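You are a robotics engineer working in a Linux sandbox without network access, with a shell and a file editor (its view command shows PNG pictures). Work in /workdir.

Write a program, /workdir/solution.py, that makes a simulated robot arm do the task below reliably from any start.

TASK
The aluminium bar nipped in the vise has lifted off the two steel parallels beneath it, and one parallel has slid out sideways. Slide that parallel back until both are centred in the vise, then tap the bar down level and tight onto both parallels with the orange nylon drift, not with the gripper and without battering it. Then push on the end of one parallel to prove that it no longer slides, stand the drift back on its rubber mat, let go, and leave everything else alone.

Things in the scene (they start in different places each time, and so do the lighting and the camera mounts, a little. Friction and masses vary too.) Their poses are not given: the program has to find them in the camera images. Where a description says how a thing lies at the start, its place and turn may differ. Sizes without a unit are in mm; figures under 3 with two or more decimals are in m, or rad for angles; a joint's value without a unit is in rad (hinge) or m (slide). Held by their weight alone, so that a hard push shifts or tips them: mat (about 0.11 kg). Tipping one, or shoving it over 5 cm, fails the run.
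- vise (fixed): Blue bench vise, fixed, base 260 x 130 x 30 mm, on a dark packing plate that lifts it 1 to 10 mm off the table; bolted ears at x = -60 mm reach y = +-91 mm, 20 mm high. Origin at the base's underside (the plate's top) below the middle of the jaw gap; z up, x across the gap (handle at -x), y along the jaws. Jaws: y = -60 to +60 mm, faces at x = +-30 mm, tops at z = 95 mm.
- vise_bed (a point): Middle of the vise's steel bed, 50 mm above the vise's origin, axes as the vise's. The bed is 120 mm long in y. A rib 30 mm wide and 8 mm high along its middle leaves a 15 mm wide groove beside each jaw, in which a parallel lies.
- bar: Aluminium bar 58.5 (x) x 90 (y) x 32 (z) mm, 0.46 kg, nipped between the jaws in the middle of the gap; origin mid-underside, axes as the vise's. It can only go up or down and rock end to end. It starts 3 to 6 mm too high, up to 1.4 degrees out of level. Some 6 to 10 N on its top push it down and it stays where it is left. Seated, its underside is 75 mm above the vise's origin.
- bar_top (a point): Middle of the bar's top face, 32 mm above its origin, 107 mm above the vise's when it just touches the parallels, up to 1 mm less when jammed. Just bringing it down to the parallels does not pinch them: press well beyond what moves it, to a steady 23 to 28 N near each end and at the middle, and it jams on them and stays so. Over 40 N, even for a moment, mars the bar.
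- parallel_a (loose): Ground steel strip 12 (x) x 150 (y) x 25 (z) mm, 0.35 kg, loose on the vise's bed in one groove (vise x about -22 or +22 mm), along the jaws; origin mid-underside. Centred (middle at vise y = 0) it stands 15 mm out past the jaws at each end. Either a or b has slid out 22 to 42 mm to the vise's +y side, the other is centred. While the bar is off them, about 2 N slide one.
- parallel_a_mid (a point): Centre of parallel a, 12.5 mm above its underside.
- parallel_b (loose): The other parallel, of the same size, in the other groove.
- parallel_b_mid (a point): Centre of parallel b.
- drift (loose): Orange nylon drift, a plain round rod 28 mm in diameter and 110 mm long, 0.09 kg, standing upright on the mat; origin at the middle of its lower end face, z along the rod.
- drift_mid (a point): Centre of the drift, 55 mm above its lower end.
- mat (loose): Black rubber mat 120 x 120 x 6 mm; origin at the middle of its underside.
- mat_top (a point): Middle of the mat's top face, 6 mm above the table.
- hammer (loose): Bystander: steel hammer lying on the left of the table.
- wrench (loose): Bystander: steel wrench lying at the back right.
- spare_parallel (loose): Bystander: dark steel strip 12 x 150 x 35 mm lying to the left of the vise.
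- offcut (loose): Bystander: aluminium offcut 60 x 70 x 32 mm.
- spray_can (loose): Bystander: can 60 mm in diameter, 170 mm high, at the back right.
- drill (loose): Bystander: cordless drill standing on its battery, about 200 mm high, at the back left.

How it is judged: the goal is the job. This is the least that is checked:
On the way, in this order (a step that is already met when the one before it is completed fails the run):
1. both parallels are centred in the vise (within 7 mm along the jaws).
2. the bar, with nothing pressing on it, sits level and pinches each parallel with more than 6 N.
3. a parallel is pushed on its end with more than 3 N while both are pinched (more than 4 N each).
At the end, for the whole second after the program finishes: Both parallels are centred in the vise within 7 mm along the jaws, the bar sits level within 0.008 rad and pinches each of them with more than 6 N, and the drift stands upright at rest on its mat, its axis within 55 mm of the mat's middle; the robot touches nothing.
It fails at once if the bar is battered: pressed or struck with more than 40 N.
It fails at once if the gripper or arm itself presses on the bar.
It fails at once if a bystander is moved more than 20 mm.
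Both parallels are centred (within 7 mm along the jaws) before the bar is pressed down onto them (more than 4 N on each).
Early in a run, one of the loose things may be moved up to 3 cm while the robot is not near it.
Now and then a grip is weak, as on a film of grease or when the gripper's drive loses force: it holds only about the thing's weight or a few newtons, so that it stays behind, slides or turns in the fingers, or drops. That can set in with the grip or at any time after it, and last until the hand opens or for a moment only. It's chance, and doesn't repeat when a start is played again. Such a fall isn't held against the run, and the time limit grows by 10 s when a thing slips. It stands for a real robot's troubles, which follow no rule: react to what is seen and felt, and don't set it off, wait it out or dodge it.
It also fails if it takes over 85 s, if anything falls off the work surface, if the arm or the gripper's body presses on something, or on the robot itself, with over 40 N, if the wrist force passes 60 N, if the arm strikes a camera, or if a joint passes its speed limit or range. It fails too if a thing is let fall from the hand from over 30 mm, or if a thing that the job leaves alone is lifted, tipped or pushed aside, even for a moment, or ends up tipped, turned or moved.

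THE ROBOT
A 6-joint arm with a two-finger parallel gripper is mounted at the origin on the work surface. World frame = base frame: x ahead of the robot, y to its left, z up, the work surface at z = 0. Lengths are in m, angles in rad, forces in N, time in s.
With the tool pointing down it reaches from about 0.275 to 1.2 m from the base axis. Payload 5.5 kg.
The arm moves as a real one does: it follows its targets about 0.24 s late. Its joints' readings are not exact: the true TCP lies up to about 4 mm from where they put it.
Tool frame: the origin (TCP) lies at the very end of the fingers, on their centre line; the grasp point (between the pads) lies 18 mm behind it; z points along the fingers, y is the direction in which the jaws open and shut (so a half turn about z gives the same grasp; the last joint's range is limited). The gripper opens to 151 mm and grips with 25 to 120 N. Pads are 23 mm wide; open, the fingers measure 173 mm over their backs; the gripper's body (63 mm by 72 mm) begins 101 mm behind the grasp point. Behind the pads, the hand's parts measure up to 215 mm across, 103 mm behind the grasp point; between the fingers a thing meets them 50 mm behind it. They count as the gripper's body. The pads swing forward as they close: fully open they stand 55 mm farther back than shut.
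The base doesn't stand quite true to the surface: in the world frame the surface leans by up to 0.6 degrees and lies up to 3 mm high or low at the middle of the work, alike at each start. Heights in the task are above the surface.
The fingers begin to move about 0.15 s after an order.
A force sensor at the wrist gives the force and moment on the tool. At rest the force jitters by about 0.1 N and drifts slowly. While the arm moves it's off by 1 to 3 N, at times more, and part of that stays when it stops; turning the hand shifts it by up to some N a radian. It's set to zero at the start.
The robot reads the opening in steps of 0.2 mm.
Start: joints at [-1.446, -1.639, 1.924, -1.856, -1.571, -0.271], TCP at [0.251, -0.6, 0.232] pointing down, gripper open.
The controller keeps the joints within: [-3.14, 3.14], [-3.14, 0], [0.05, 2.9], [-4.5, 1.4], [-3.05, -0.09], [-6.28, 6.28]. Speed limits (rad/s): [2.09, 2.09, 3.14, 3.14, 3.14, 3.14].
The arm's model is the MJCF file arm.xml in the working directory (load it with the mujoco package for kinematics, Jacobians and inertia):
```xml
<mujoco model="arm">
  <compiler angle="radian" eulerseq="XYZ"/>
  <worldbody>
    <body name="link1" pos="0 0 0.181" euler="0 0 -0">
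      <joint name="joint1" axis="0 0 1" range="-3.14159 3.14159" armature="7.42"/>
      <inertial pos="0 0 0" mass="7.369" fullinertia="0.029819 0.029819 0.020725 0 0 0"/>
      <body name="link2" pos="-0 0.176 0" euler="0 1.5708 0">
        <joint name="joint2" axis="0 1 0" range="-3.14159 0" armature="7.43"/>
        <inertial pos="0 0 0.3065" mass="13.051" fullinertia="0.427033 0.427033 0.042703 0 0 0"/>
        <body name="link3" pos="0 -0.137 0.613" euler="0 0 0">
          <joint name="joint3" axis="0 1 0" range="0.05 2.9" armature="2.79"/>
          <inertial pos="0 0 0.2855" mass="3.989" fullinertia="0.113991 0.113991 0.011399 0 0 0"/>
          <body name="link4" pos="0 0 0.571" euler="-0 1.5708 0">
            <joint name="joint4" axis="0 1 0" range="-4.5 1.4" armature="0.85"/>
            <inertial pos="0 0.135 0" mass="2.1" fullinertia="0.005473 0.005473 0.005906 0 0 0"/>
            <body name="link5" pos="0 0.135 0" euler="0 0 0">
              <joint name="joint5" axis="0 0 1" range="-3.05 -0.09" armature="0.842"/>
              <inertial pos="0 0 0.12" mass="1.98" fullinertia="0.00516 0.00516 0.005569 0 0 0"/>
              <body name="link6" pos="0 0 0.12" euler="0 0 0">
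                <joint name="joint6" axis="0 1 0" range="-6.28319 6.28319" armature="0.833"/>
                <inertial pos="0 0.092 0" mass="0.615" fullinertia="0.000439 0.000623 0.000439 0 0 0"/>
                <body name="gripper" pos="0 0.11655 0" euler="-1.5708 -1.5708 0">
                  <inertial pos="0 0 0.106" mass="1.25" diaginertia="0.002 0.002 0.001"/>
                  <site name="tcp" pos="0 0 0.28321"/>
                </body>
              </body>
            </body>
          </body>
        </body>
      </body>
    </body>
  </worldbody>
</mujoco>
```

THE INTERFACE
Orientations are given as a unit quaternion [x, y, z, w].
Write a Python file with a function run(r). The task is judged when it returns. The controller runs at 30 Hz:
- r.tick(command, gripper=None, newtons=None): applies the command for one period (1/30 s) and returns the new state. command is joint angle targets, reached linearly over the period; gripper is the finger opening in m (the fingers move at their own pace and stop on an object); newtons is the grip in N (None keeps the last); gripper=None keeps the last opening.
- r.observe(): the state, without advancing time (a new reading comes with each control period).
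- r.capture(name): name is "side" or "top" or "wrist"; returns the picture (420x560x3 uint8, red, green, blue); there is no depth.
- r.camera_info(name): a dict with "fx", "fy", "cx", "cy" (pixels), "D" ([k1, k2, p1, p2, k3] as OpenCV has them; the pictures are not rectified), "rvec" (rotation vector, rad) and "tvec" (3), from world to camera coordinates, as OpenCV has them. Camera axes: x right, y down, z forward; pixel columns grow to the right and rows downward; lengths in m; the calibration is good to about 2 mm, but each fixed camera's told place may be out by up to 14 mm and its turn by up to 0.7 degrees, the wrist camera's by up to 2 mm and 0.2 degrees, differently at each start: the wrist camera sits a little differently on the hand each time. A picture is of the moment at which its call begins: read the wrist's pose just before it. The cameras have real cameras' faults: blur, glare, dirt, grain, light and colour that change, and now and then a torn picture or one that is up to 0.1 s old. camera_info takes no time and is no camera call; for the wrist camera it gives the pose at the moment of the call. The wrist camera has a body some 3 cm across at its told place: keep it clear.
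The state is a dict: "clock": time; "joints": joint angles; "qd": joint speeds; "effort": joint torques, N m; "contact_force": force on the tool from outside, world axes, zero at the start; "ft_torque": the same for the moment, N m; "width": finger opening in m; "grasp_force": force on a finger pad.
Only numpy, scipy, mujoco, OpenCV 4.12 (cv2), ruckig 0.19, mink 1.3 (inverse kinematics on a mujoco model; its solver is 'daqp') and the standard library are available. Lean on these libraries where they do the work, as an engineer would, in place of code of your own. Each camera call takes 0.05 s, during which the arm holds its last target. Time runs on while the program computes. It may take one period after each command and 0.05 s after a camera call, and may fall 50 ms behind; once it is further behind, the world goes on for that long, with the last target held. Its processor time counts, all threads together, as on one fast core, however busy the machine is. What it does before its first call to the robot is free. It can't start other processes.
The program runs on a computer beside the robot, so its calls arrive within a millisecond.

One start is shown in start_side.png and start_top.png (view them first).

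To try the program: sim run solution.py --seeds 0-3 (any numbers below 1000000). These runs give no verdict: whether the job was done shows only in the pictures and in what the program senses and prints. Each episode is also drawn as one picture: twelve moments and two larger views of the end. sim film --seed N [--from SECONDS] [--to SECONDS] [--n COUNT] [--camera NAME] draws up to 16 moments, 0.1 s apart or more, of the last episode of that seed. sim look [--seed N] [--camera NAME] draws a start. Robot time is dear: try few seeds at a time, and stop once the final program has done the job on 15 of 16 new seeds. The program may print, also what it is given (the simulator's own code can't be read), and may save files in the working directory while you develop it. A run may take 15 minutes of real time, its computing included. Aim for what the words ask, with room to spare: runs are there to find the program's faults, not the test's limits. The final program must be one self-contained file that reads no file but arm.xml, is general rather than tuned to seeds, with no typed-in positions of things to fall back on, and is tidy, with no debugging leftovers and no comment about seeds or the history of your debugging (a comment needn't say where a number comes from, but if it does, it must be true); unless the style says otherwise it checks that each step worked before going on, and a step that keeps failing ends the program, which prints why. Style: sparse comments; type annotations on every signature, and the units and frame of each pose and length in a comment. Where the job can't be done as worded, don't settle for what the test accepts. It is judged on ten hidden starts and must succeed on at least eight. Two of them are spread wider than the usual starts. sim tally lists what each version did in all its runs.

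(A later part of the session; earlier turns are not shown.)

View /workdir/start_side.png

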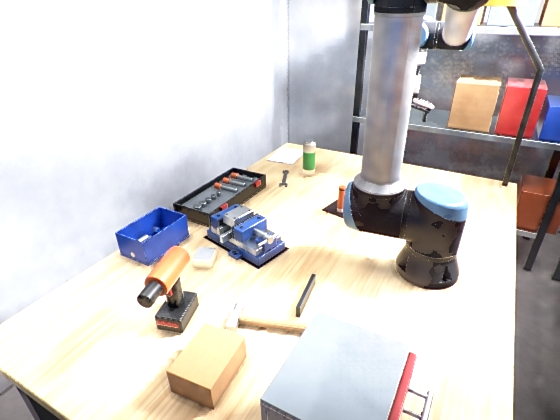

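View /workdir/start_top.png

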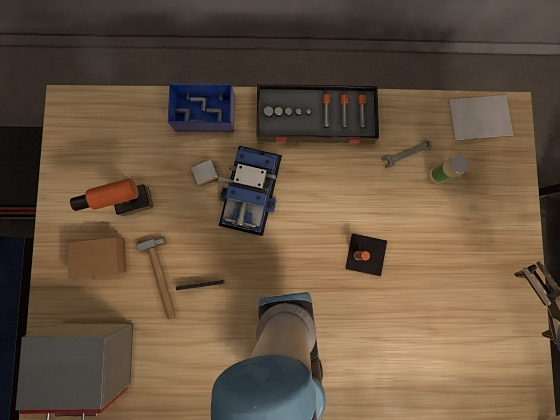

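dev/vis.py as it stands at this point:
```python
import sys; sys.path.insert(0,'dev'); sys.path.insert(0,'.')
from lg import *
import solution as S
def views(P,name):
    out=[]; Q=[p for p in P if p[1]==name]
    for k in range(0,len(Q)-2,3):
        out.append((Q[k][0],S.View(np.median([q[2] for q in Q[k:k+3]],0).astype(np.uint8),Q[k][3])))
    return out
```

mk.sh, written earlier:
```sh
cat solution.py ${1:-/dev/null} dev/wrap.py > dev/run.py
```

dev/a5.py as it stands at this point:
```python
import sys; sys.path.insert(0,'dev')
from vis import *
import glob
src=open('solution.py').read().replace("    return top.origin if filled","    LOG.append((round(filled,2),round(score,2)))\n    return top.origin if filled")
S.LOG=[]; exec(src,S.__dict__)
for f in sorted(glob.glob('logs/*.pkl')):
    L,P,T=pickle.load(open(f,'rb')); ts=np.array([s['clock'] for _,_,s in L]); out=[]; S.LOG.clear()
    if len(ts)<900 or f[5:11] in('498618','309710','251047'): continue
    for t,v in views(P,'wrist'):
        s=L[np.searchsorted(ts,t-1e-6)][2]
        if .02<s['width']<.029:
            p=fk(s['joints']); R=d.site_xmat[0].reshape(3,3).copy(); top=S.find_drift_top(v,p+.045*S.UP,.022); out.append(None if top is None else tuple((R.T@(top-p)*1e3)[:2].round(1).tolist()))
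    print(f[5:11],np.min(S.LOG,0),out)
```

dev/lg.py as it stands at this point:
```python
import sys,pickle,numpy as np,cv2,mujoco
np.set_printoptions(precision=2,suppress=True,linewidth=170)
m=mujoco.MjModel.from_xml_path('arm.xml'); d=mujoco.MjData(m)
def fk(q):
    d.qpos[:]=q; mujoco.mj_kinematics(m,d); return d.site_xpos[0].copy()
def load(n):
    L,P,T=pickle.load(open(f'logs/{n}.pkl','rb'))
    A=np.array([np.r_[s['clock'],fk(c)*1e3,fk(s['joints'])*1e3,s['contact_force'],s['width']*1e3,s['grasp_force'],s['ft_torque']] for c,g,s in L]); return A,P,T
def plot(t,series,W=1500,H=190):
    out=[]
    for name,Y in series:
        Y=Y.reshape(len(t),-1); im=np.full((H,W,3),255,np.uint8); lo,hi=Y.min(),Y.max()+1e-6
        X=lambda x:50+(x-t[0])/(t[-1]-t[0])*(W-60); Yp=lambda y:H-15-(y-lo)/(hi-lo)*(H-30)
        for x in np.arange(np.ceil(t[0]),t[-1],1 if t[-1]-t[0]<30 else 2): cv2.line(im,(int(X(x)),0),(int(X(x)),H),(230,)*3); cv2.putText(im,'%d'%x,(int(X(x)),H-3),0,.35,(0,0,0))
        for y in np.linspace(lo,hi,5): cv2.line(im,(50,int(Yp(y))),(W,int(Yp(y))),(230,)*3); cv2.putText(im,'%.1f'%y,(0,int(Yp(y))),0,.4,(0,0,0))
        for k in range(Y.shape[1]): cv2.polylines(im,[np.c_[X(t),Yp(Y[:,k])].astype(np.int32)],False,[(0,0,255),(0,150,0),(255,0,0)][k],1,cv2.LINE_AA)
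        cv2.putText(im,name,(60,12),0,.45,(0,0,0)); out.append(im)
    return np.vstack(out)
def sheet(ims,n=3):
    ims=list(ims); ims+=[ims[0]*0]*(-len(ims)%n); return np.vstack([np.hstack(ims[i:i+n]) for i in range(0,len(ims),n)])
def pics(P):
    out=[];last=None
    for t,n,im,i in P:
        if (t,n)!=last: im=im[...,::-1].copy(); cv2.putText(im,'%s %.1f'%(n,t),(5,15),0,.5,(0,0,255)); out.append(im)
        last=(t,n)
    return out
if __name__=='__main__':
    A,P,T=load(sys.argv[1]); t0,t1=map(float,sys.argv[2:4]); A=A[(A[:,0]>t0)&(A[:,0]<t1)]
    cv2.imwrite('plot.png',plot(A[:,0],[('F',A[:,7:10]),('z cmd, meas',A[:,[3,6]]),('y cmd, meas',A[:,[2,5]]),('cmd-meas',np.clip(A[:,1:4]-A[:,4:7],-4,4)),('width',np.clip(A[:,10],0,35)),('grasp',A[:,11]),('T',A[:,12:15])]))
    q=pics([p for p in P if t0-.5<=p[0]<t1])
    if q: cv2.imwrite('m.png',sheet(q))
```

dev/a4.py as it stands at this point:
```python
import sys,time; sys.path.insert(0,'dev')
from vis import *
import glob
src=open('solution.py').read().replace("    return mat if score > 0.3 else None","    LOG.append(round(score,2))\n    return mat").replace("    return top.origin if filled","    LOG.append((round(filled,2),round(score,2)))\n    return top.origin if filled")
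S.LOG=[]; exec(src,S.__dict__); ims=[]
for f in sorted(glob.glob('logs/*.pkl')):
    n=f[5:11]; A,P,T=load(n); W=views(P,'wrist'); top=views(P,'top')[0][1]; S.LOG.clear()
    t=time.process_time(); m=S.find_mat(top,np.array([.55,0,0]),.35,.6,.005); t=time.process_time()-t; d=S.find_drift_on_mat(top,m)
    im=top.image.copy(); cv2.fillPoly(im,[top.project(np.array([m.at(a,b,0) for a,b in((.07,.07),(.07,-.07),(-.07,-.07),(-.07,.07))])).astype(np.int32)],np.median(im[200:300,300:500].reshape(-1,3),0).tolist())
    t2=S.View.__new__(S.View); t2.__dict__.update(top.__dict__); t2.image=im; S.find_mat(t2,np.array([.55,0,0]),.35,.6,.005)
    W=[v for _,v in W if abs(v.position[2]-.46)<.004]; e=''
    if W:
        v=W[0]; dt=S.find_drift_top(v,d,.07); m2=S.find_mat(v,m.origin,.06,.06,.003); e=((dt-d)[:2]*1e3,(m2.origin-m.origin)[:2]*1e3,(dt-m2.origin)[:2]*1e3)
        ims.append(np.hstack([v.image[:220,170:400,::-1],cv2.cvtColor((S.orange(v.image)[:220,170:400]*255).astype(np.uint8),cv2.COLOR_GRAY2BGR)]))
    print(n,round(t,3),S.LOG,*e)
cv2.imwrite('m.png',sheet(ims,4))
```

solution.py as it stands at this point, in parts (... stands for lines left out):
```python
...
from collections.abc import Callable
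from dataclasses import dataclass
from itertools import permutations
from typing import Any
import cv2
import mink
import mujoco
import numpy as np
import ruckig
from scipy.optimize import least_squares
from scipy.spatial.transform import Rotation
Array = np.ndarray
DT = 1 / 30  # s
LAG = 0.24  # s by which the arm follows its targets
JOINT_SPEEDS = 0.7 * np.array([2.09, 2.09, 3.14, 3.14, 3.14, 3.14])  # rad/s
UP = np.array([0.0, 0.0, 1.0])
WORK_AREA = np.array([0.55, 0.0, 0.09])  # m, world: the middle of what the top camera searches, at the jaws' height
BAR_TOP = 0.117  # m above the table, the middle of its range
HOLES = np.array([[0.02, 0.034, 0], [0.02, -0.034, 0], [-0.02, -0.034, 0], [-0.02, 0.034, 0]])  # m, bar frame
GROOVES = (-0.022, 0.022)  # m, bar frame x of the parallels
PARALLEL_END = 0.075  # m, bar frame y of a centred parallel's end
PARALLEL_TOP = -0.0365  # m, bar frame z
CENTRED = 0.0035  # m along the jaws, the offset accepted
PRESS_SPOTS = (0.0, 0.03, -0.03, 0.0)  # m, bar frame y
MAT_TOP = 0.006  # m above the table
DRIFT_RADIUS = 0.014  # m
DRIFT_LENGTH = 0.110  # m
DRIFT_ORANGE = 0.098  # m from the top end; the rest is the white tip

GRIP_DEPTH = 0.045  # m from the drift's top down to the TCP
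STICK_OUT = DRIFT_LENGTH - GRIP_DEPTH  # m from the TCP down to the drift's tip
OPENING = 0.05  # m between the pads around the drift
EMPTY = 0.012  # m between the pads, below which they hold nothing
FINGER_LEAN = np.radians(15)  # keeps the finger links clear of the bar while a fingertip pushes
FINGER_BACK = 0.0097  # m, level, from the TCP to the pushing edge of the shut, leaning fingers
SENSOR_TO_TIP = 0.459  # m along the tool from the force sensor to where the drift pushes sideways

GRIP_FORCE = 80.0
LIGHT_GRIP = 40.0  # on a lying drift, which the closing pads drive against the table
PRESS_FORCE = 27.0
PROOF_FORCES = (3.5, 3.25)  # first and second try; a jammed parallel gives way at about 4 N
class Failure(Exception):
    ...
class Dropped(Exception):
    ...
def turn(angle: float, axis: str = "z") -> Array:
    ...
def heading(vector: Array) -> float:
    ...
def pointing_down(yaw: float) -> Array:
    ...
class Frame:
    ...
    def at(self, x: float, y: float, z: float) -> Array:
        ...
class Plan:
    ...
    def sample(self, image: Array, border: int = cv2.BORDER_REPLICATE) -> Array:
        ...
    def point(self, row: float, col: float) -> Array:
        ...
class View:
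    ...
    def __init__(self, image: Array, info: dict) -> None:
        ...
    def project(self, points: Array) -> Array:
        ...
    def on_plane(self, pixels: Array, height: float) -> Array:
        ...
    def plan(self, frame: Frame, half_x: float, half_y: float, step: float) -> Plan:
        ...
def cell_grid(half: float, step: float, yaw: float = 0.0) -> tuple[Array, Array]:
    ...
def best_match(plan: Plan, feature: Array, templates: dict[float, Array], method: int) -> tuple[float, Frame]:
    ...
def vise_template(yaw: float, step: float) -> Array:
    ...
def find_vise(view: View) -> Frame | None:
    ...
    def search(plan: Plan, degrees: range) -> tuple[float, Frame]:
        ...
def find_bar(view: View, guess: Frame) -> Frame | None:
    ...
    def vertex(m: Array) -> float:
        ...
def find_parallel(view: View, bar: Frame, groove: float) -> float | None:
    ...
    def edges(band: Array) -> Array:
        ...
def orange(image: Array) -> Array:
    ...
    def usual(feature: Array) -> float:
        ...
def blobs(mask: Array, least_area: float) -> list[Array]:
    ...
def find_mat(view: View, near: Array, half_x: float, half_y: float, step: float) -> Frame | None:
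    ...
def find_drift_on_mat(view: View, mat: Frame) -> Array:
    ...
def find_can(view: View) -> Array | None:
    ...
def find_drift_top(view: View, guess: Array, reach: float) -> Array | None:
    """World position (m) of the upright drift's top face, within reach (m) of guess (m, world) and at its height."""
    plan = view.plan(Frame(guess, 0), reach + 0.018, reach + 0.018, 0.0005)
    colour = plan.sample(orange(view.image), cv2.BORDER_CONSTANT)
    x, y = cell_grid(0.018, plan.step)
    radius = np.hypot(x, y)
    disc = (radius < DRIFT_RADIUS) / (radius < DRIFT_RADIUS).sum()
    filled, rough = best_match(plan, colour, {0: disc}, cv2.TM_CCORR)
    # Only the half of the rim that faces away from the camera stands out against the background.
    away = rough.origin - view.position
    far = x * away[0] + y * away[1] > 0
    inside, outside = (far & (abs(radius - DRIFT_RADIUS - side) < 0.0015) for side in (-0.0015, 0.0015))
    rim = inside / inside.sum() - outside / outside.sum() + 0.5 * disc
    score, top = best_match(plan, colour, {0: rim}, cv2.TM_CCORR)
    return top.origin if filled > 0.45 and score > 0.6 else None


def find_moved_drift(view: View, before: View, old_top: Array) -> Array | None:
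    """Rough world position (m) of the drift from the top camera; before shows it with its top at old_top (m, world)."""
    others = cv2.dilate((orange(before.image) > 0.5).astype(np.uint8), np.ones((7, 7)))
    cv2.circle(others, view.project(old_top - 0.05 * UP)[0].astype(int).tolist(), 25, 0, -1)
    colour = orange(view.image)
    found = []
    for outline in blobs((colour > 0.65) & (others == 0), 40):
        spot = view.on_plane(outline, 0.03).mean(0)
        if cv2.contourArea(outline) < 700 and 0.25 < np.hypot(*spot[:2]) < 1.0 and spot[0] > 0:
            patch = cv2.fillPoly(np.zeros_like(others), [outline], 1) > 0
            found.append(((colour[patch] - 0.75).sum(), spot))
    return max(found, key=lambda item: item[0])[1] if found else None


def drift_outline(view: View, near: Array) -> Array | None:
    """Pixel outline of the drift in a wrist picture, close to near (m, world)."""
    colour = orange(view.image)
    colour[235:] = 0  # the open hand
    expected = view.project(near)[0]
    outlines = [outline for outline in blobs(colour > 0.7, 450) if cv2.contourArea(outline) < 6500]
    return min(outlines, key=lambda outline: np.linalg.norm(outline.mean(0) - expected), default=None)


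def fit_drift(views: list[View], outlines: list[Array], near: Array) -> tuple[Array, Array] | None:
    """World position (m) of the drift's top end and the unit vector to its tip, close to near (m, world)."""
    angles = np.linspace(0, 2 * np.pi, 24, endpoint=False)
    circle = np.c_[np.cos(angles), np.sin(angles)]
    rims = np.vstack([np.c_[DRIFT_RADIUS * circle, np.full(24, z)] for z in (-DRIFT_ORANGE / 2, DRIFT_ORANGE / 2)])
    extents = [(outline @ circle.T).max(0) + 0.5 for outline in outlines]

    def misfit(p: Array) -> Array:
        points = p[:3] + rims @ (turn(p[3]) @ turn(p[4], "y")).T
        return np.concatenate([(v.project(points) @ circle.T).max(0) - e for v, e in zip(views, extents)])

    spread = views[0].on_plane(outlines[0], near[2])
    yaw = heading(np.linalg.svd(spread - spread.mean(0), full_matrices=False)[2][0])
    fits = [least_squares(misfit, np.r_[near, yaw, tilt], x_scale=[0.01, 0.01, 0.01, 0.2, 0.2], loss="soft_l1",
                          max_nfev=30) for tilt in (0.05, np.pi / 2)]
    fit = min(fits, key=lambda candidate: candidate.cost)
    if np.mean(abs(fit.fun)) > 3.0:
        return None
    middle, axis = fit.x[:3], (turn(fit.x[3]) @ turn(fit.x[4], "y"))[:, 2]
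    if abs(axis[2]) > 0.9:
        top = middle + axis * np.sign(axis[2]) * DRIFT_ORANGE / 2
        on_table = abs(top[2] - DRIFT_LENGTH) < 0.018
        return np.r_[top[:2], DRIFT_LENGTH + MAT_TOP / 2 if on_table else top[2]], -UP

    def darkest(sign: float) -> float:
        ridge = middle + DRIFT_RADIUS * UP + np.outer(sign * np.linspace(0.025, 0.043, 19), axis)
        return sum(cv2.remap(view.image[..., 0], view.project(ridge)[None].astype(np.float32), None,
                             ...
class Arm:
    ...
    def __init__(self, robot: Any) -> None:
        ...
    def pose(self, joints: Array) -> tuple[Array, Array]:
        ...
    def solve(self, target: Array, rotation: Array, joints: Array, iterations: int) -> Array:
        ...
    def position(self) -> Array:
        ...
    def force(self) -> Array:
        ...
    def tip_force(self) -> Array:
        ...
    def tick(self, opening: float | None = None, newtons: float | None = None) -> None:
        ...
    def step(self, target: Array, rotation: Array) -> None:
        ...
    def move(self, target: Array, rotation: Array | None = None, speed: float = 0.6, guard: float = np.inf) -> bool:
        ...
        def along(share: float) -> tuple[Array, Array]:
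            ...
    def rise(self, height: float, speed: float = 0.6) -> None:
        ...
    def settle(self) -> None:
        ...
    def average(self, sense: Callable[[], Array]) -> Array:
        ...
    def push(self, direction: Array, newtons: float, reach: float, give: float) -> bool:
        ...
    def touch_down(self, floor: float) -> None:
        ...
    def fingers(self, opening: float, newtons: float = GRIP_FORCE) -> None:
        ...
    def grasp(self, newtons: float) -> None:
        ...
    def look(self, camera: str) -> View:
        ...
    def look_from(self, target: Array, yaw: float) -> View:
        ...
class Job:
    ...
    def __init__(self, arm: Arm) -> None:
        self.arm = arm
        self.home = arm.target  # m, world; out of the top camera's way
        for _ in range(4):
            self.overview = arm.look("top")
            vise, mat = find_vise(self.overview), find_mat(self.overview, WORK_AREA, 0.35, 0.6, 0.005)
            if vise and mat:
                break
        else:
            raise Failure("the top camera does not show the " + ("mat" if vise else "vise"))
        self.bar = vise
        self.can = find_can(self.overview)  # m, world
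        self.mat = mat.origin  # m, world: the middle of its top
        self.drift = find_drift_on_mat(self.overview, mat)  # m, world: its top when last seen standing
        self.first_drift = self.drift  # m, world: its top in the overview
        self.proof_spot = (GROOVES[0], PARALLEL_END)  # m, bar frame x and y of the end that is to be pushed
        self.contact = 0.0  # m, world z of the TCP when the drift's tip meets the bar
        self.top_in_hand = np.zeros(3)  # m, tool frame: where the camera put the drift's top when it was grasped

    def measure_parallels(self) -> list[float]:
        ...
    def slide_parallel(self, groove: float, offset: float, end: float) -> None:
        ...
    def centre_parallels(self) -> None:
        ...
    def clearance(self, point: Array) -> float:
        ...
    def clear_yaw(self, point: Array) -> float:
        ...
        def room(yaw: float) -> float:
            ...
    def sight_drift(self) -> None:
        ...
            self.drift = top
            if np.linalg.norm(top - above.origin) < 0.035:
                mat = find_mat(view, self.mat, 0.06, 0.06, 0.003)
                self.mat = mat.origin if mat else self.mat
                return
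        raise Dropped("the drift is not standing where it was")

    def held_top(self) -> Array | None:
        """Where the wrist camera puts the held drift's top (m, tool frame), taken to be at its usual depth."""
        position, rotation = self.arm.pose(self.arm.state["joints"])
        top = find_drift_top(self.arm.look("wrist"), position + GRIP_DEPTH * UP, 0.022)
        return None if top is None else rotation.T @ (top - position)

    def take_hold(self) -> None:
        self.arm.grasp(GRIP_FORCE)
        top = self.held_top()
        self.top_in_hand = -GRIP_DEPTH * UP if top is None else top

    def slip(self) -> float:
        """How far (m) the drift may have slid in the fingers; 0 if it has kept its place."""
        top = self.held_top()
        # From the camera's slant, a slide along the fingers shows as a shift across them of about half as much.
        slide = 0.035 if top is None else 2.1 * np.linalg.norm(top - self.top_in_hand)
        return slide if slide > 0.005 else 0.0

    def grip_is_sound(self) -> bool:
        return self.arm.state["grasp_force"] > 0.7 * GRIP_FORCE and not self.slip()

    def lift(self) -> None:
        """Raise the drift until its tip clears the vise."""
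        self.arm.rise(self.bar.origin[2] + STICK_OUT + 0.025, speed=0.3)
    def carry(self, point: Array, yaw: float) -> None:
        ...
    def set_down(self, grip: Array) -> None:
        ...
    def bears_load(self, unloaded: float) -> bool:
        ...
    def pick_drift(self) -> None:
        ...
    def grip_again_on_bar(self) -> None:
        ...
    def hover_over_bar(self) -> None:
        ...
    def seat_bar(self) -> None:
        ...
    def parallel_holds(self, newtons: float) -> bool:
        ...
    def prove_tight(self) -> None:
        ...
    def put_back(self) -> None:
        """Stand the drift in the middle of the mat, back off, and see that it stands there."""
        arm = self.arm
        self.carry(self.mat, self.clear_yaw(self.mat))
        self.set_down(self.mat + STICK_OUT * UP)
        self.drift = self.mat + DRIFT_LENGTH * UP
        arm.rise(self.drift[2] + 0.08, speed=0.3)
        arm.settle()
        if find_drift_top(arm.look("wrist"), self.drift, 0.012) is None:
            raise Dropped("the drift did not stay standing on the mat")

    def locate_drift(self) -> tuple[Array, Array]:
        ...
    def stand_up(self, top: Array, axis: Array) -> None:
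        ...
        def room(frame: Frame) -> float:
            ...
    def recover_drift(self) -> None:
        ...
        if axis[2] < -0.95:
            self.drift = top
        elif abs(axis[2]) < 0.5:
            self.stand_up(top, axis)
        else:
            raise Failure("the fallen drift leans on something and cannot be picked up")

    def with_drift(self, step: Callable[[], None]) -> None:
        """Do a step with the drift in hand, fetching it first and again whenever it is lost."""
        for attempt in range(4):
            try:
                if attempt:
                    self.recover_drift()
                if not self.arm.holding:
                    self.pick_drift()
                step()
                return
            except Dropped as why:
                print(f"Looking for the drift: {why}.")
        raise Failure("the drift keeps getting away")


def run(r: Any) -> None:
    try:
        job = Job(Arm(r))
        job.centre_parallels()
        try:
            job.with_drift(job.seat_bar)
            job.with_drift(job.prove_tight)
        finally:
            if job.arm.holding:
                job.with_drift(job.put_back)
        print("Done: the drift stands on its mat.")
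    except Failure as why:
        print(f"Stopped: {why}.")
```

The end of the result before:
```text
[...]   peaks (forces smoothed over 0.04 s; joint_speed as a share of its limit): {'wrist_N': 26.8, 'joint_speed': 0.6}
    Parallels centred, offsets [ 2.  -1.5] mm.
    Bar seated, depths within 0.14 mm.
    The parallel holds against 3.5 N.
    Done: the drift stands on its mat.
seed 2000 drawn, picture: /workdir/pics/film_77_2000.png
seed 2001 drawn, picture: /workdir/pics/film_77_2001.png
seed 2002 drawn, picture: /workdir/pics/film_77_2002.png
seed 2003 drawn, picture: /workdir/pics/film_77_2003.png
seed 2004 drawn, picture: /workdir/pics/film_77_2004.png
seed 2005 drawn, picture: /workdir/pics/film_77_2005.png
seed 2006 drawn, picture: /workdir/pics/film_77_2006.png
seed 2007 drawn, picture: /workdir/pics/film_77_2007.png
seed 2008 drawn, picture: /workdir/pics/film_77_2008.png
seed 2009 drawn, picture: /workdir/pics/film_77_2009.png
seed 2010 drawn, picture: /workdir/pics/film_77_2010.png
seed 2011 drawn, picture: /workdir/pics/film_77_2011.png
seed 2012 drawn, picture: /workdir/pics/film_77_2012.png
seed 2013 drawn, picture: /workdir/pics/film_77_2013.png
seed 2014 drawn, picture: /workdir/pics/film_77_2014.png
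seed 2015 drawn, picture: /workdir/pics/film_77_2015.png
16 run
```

```bash
cd /workdir; sh dev/mk.sh; sim run dev/run.py --seeds 2000,2007 | grep -v -e printed | tee o.txt; python - <<'E'
import sys; sys.path.insert(0,'dev')
from vis import *
import re
src=open('solution.py').read().replace("    return top.origin if filled","    LOG.append((round(filled,2),round(score,2)))\n    return top.origin if filled")
S.LOG=[]; exec(src,S.__dict__); ims=[]
for n in re.findall(r'log (\d+)',open('o.txt').read()):
    L,P,T=pickle.load(open(f'logs/{n}.pkl','rb')); ts=np.array([s['clock'] for _,_,s in L]); k=0
    for t,v in views(P,'wrist')[2:]:
        s=L[np.searchsorted(ts,t-1e-6)][2]
        if .02<s['width']<.029:
            p=fk(s['joints']); R=d.site_xmat[0].reshape(3,3).copy(); top=S.find_drift_top(v,p+.045*S.UP,.022); print(n,round(t,1),round(s['grasp_force']),S.LOG[-1],None if top is None else (R.T@(top-p)*1e3)[:2],v.image[235,303])
        k+=1
        if k<=10:
            im=np.hstack([v.image[60:300,210:400,::-1],cv2.cvtColor((S.orange(v.image)[60:300,210:400]*255).astype(np.uint8),cv2.COLOR_GRAY2BGR)]); cv2.putText(im,'%s %.1f'%(n,t),(5,15),0,.5,(0,0,255)); ims.append(im)
cv2.imwrite('m.png',sheet(ims,4))
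E
```

View /workdir/m.png

```text
seed 2000: ran (76.3 s)
  peaks (forces smoothed over 0.04 s; joint_speed as a share of its limit): {'wrist_N': 28.84, 'joint_speed': 0.64}
    log 501647
    8.5 Parallels centred, offsets [ 0.5 -0.5] mm.
    20.9 The grip gave way: gripping again.
    53.9 Bar seated, depths within 0.13 mm.
    59.2 The grip gave way: gripping again.
    67.6 The parallel holds against 3.5 N.
    74.8 Done: the drift stands on its mat.
seed 2007: stopped at 85.00 s: out of time (85.0 s)
  peaks (forces smoothed over 0.04 s; joint_speed as a share of its limit): {'wrist_N': 27.07, 'joint_speed': 0.65}
    log 021079
    8.1 Parallels centred, offsets [-1.5  1. ] mm.
    32.2 Bar seated, depths within 0.10 mm.
    39.3 The parallel holds against 3.5 N.
    50.8 Looking for the drift: the drift did not stay standing on the mat.
    68.9 The grip is weak: gripping again.
    79.0 The grip is weak: gripping again.
seed 2000 drawn, picture: /workdir/pics/film_79_2000.png
seed 2007 drawn, picture: /workdir/pics/film_79_2007.png
2 run
501647 13.2 79 (0.91, 1.2) [ 1.03 -0.96] [161 110  86]
501647 14.8 80 (0.92, 1.23) [ 1.01 -1.  ] [150 104  80]
501647 17.0 80 (0.42, 0.72) None [222 163 127]
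501647 22.2 80 (0.9, 1.27) [ 0.03 -0.49] [209 131  93]
501647 54.9 81 (0.42, 0.72) None [223 162 127]
501647 60.5 80 (0.88, 1.24) [ 2.55 -0.98] [228 146 101]
501647 70.5 80 (0.87, 1.19) [ 2.51 -1.49] [152 102  79]
021079 12.5 80 (0.91, 1.25) [1.02 0.13] [240 152 101]
021079 14.1 80 (0.94, 1.22) [0.99 0.1 ] [242 152  99]
021079 15.8 80 (0.95, 1.34) [0.99 0.1 ] [251 170 107]
021079 33.2 80 (0.95, 1.34) [0.99 0.1 ] [251 170 107]
021079 41.8 80 (0.63, 0.49) None [255 239 203]
021079 59.5 80 (0.61, 0.49) None [255 253 246]
021079 61.1 80 (0.57, 0.48) None [255 246 225]
021079 61.1 80 (0.57, 0.49) None [255 245 224]
021079 69.7 80 (0.62, 0.5) None [255 254 247]
021079 71.2 80 (0.57, 0.48) None [255 246 227]
021079 71.2 80 (0.57, 0.48) None [255 247 226]
021079 79.8 80 (0.62, 0.5) None [255 254 248]
021079 81.4 80 (0.57, 0.49) None [255 247 226]
021079 81.4 80 (0.57, 0.49) None [255 246 227]
```

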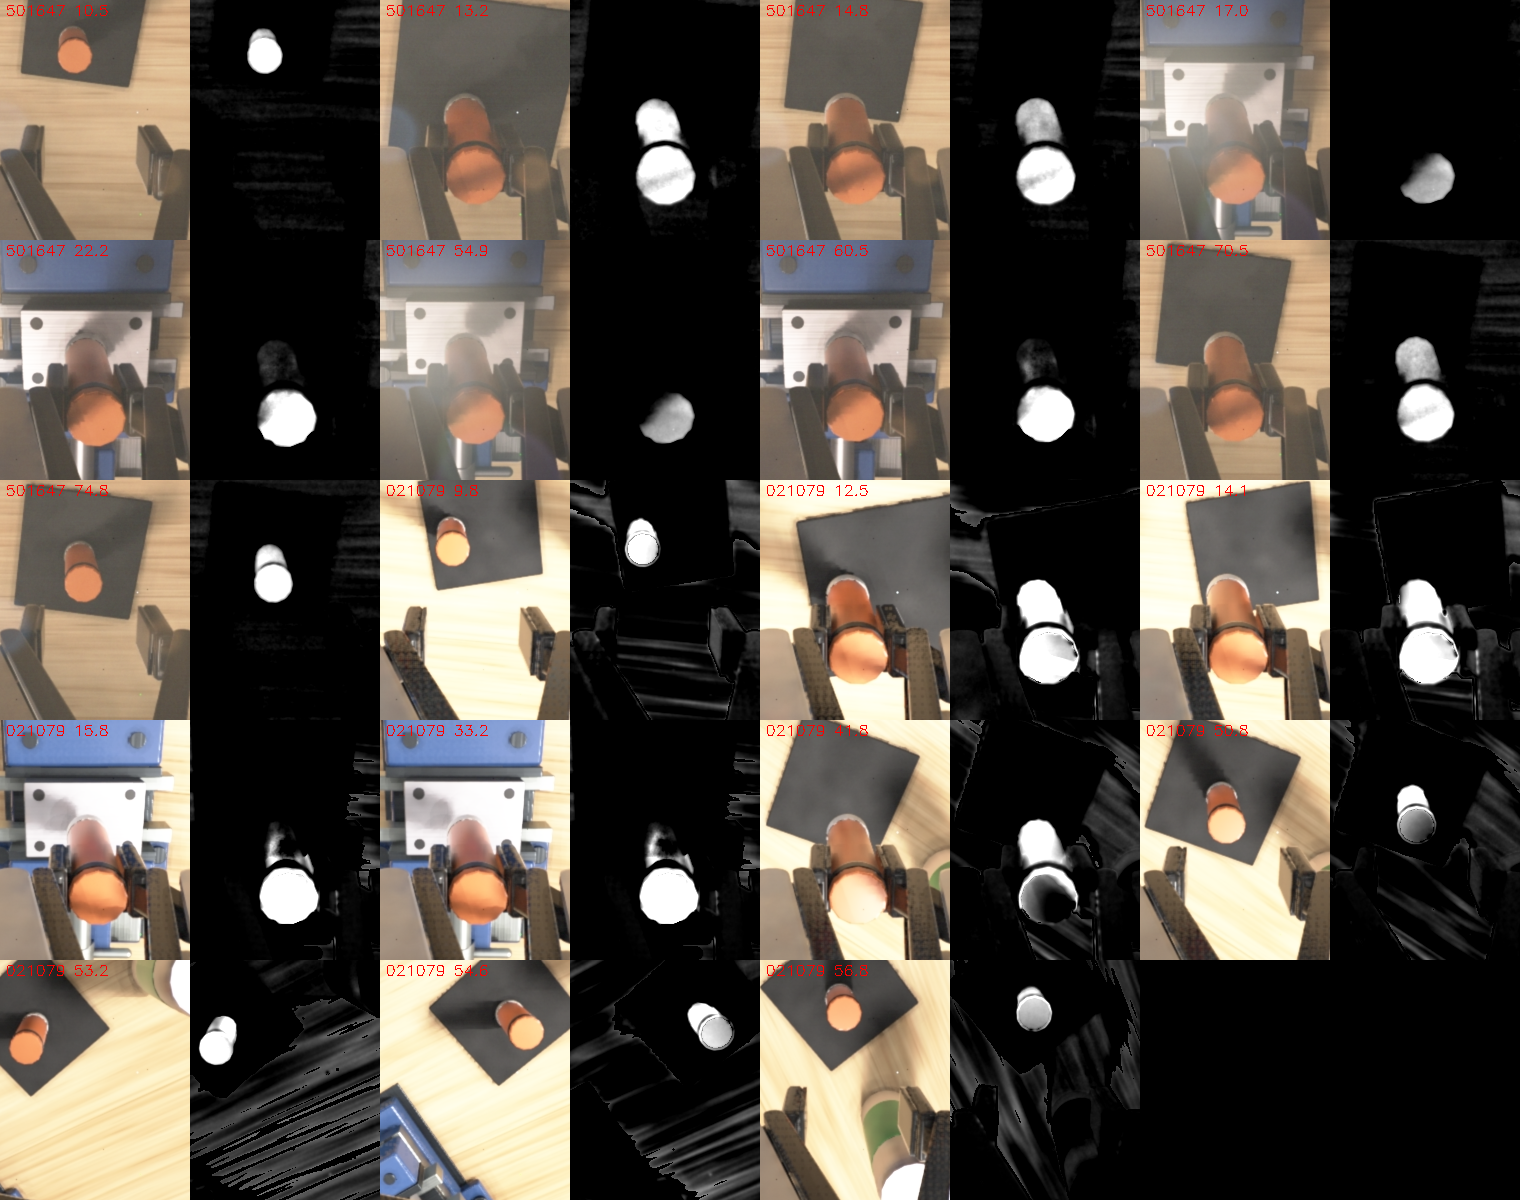

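```bash
cd /workdir; cp solution.py dev/v1.py; python dev/lg.py 501647 20 56; python - <<'E'
s=open('solution.py').read()
def rep(a,b,n=1):
    global s
    assert s.count(a)==n,(s.count(a),a); s=s.replace(a,b)
def between(a,b,new):
    global s
    i=s.index(a); j=s.index(b,i); s=s[:i]+new+s[j:]
between('    plan = view.plan(Frame(guess, 0), reach','def find_moved_drift','''    colour = orange(view.image)
    x, y = cell_grid(0.018, 0.0005)  # m, from the top's middle
    radius = np.hypot(x, y)
    disc = ((radius < DRIFT_RADIUS) / (radius < DRIFT_RADIUS).sum()).astype(np.float32)
    plan = view.plan(Frame(guess, 0), reach + 0.018, reach + 0.018, 0.0005)
    filled, rough = best_match(plan, plan.sample(colour, cv2.BORDER_CONSTANT), {0: disc}, cv2.TM_CCORR)

    # Glare can bleach the top, so it is placed by the edge of its rim on the side away from the camera.
    plan = view.plan(rough, 0.04, 0.04, 0.0005)
    red, _, blue = np.moveaxis(np.log(plan.sample(view.image) + 20), 2, 0)
    bearing = (np.arctan2(y, x) - heading(rough.origin - view.position) + np.pi) % (2 * np.pi) - np.pi
    edges = []
    for middle in np.radians(np.arange(-90, 91, 30)):
        arc = abs(bearing - middle) < np.radians(15)
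        inside, outside = (arc & (abs(radius - DRIFT_RADIUS - side) < 0.001) for side in (-0.001, 0.001))
        rim = (inside / inside.sum() - outside / outside.sum()).astype(np.float32)
        step = np.hypot(*(cv2.matchTemplate(channel, rim, cv2.TM_CCORR) for channel in (red, 2 * (red - blue))))
        edges.append(step / (step + 0.25))
    match = np.mean(edges, axis=0) + 0.15 * cv2.matchTemplate(plan.sample(colour), disc, cv2.TM_CCORR)
    _, score, _, (col, row) = cv2.minMaxLoc(match)
    return plan.point(row + len(x) // 2, col + len(x) // 2) if filled > 0.3 and score > 0.5 else None


def ring_shift(before: View, after: View, pixel: Array) -> float | None:
    """How many rows the held drift's black ring, near pixel in before, has moved in after."""
    col, row = pixel.astype(int)
    first, second = (np.log(view.image[..., 0].astype(np.float32) + 20) for view in (before, after))
    first, second = (cv2.morphologyEx(image, cv2.MORPH_BLACKHAT, np.ones((15, 1))) for image in (first, second))
    match = cv2.matchTemplate(second[row - 54:row + 55, col - 21:col + 22], first[row - 14:row + 15, col - 18:col + 19],
                              cv2.TM_CCOEFF_NORMED)
    _, score, _, (_, found) = cv2.minMaxLoc(match)
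    return found - len(match) // 2 if score > 0.6 else None


''')
between('    def held_top','    def grip_is_sound','''    def take_hold(self) -> None:
        self.arm.grasp(GRIP_FORCE)
        self.grasp_view = self.arm.look("wrist")
        self.ring_pixel = self.grasp_view.project(self.arm.position() + self.arm.rotation @ RING_IN_HAND)[0]

    def slip(self) -> float:
        """How far (m) the drift may have slid in the fingers; 0 if it has kept its place."""
        rows = ring_shift(self.grasp_view, self.arm.look("wrist"), self.ring_pixel)
        slide = 0.035 if rows is None else abs(rows) * SLIDE_PER_ROW
        return slide if slide > 0.004 else 0.0

''')
rep('''        self.top_in_hand = np.zeros(3)  # m, tool frame: where the camera put the drift's top when it was grasped
''','''        self.grasp_view = self.overview  # replaced by a wrist picture at each grasp
        self.ring_pixel = np.zeros(2)  # where that picture shows the drift's black ring
''')
rep("OPENING = 0.05","RING_IN_HAND = np.array([DRIFT_RADIUS, 0, 0.011 - GRIP_DEPTH])  # m, tool frame: the black ring's camera side\nSLIDE_PER_ROW = 0.0013  # m along the fingers for each row that the ring moves in the wrist picture\nOPENING = 0.05")
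between('    def with_drift','            except Dropped','''    def drift_is_home(self) -> bool:
        self.sight_drift()
        return np.linalg.norm(self.drift - DRIFT_LENGTH * UP - self.mat) < 0.035

    def with_drift(self, step: Callable[[], None], needless: Callable[[], bool] | None = None) -> None:
        """Do a step with the drift in hand, fetching it again whenever it is lost, unless that has become needless."""
        for attempt in range(4):
            try:
                if attempt:
                    self.recover_drift()
                    if needless and needless():
                        return
                if not self.arm.holding:
                    self.pick_drift()
                step()
                return
''')
rep("job.with_drift(job.put_back)","job.with_drift(job.put_back, job.drift_is_home)")
rep('''        if find_drift_top(arm.look("wrist"), self.drift, 0.012) is None:
''','''        top = find_drift_top(arm.look("wrist"), self.drift, 0.015)
        if top is None or np.linalg.norm(top - self.drift) > 0.015:
''')
open('solution.py','w').write(s)
E
cat > dev/a6.py <<'E'
import sys,time; sys.path.insert(0,'dev')
from vis import *
import glob, v1
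src=open('solution.py').read().replace("    return plan.point(row + len(x) // 2, col + len(x) // 2) if","    LOG.append((round(filled,2),round(score,2)))\n    return plan.point(row + len(x) // 2, col + len(x) // 2) if").replace("    return found - len(match)","    LOG.append(round(score,2))\n    return found - len(match)")
S.LOG=[]; exec(src,S.__dict__); pat=[]
for f in sorted(glob.glob('logs/*.pkl')):
    L,P,T=pickle.load(open(f,'rb'))
    if not L: continue
    ts=np.array([s['clock'] for _,_,s in L]); W=np.array([s['width'] for _,_,s in L]); ring=[]; st=[]; ref=None; last=0
    for t,v in views(P,'wrist'):
        i=np.searchsorted(ts,t-1e-6); s=L[i][2]; p=fk(s['joints']); R=d.site_xmat[0].reshape(3,3).copy()
        if .02<s['width']<.029:
            if ref is None or W[last:i+1].max()>.03:
                ref=v; px=v.project(p+R@S.RING_IN_HAND)[0]; c,r=px.astype(int); pat.append(cv2.resize(v.image[r-14:r+15,c-18:c+19,::-1],None,fx=3,fy=3)); ring.append('|')
            else: ring.append((S.ring_shift(ref,v,px),S.LOG[-1]))
            last=i
        elif .045<s['width']<.06 and p[2]>.18:
            g=np.r_[(p+(.03 if p[2]>.22 else 0)*R[:,0])[:2],.116]; t0=time.process_time(); a=S.find_drift_top(v,g,.07 if p[2]>.22 else .015); t0=time.process_time()-t0; b=v1.find_drift_top(v,g,.07)
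            st.append((S.LOG[-1],None if a is None else 'new only %.1f'%(np.linalg.norm(a-g)*1e3) if b is None else round(float(np.linalg.norm(a-b)*1e3),1)))
            S.find_drift_top(v,g+.12*R[:,1],.05); st.append(S.LOG[-1])
    print(f[5:11],st,ring)
print(t0, px, v.project(p+R@(S.RING_IN_HAND+[0,0,.01]))[0]-v.project(p+R@S.RING_IN_HAND)[0])
cv2.imwrite('m.png',sheet(pat,10))
E
python dev/a6.py
```

View /workdir/m.png

View /workdir/plot.png

```text
021079 [((0.93, 0.88), 2.1), (0.28, 0.33), ((0.7, 0.81), 'new only 2.0'), (0.17, 0.21), ((0.74, 0.89), 0.0), (0.13, 0.38)] ['|', (1, 0.94), (0, 0.97), (0, 0.96), (1, 0.95), '|', (1, 0.96), (1, 0.96), '|', (1, 0.96), (1, 0.96), '|', (1, 0.95), (1, 0.95)]
036592 [((1.0, 0.96), 0.5), (0.14, 0.27)] []
118159 [] []
130304 [((0.99, 0.92), 0.5), (0.07, 0.24), ((0.95, 0.93), 0.0), (0.07, 0.24), ((0.98, 0.94), 0.0), (0.07, 0.24)] ['|', (0, 0.97), (0, 0.96), (0, 0.96), '|', (-2, 0.93), (-2, 0.93)]
158371 [((0.99, 0.97), 0.0), (0.17, 0.17)] []
223206 [((1.0, 0.96), 0.0), (0.08, 0.23), ((0.99, 0.97), 0.0), (0.15, 0.33)] ['|', (0, 0.87), '|', (0, 0.96), (1, 0.92)]
227111 [((0.99, 0.95), 0.0), (0.01, 0.14)] []
251047 [((0.99, 0.95), 0.0), (0.1, 0.16)] ['|', (0, 0.97)]
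271057 [((1.0, 0.96), 0.0), (0.22, 0.35), ((1.0, 0.96), 0.0), (0.26, 0.36), ((1.0, 0.96), 0.5), (0.28, 0.38)] ['|', '|', (0, 0.97), (0, 0.97), (1, 0.94)]
272369 [((1.0, 0.89), 0.7), (0.16, 0.25)] []
277535 [((0.98, 0.94), 0.0), (0.24, 0.35)] []
293213 [((1.0, 0.86), 1.0), (0.31, 0.2)] ['|']
309710 [((0.99, 0.94), 0.5), (0.17, 0.25)] ['|', (0, 0.96)]
329337 [((0.99, 0.94), 0.5), (0.18, 0.22)] []
369398 [((0.99, 0.96), 0.0), (0.07, 0.14), ((0.99, 0.95), 0.0), (0.08, 0.13), ((0.99, 0.89), 0.5), (0.13, 0.31)] ['|', '|', (-1, 0.94), (-1, 0.94), (-1, 0.96)]
388645 [((0.99, 0.96), 0.0), (0.1, 0.13), ((1.0, 0.96), 0.0), (0.16, 0.16)] ['|', (0, 0.9), (0, 0.9), (1, 0.89)]
399042 [((0.99, 0.96), 0.5), (0.2, 0.28)] []
434118 [((0.99, 0.91), 0.5), (0.12, 0.12)] []
443458 [((0.99, 0.87), 0.7), (0.1, 0.13), ((0.99, 0.91), 0.5), (0.08, 0.15), ((0.99, 0.91), 0.5), (0.08, 0.15), ((0.99, 0.95), 0.5), (0.11, 0.31)] ['|', '|', (1, 0.96), (0, 0.89), (0, 0.9), (1, 0.97)]
461728 [((0.98, 0.89), 0.5), (0.03, 0.32)] []
492811 [((0.98, 0.92), 0.0), (0.05, 0.28)] []
498618 [((0.93, 0.9), 0.5), (0.23, 0.31)] ['|', (0, 0.9)]
501647 [((0.98, 0.91), 0.0), (0.13, 0.13), ((0.97, 0.92), 0.5), (0.12, 0.16)] ['|', (1, 0.96), (1, 0.92), '|', (-1, 0.95), '|', (0, 0.96)]
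543164 [((0.98, 0.89), 0.5), (0.19, 0.29)] []
553940 [((0.99, 0.95), 0.0), (0.09, 0.13), ((0.98, 0.86), 0.5), (0.11, 0.35)] ['|', (1, 0.98), '|', (0, 1.0), (0, 0.99)]
554241 [((1.0, 0.96), 0.7), (0.17, 0.2), ((1.0, 0.97), 0.5), (0.17, 0.22)] ['|', (0, 0.99), (0, 0.99), (0, 0.97)]
570114 [((0.93, 0.93), 0.5), (0.17, 0.28), ((0.9, 0.88), 0.0), (0.22, 0.29)] ['|', (0, 0.92), (0, 0.92), (0, 0.96)]
572436 [((0.99, 0.94), 0.5), (0.06, 0.21)] []
573387 [((0.99, 0.95), 0.0), (0.19, 0.22), ((0.99, 0.96), 0.0), (0.21, 0.26)] ['|', (0, 0.97), (0, 0.97), '|', (0, 0.98), (0, 0.95)]
589343 [((1.0, 0.94), 0.5), (0.06, 0.13), ((0.99, 0.94), 0.7), (0.2, 0.16), ((0.99, 0.94), 0.5), (0.05, 0.14)] ['|', (0, 0.96), (0, 0.97), (0, 0.97), '|', (0, 0.99), (0, 0.96), (0, 0.98)]
589790 [((0.98, 0.86), 0.5), (0.09, 0.23)] []
592862 [((0.99, 0.96), 0.0), (0.12, 0.12)] ['|']
593115 [((0.99, 0.97), 0.5), (0.24, 0.53)] []
595271 [((0.99, 0.96), 0.5), (0.32, 0.27)] []
639917 [((0.99, 0.96), 0.0), (0.07, 0.12), ((1.0, 0.97), 0.0), (0.06, 0.16), ((1.0, 0.97), 0.0), (0.05, 0.2)] ['|', '|', (0, 0.94), (0, 0.94), (0, 0.95)]
690837 [((1.0, 0.97), 0.0), (0.07, 0.19), ((1.0, 0.98), 0.0), (0.05, 0.27)] ['|', (0, 0.98), (0, 0.98), (0, 0.99)]
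695741 [((1.0, 0.97), 0.0), (0.1, 0.27)] []
726616 [((0.99, 0.96), 0.0), (0.12, 0.11), ((0.99, 0.96), 0.5), (0.16, 0.1)] ['|', (1, 0.94), '|', (0, 0.96), (1, 0.89)]
756797 [((0.99, 0.98), 0.0), (0.05, 0.21), ((1.0, 0.97), 0.0), (0.04, 0.27)] ['|', (0, 0.92), (0, 0.92), (0, 0.97)]
783947 [((0.94, 0.87), 0.0), (0.27, 0.35)] []
799342 [((0.99, 0.95), 0.5), (0.08, 0.38)] []
805855 [((0.99, 0.95), 0.5), (0.09, 0.21), ((0.97, 0.84), 0.7), (0.05, 0.23)] ['|', (-3, 0.94), '|', (0, 0.99), (0, 0.98)]
816715 [((0.99, 0.95), 0.0), (0.09, 0.15), ((0.99, 0.93), 0.5), (0.09, 0.16), ((0.99, 0.93), 0.0), (0.07, 0.32)] ['|', (0, 0.96), (0, 0.96), (1, 0.91)]
897098 [((1.0, 0.89), 0.5), (0.04, 0.15)] []
0.01187137199999988 [306.13 201.  ] [-1.5  -7.15]
```

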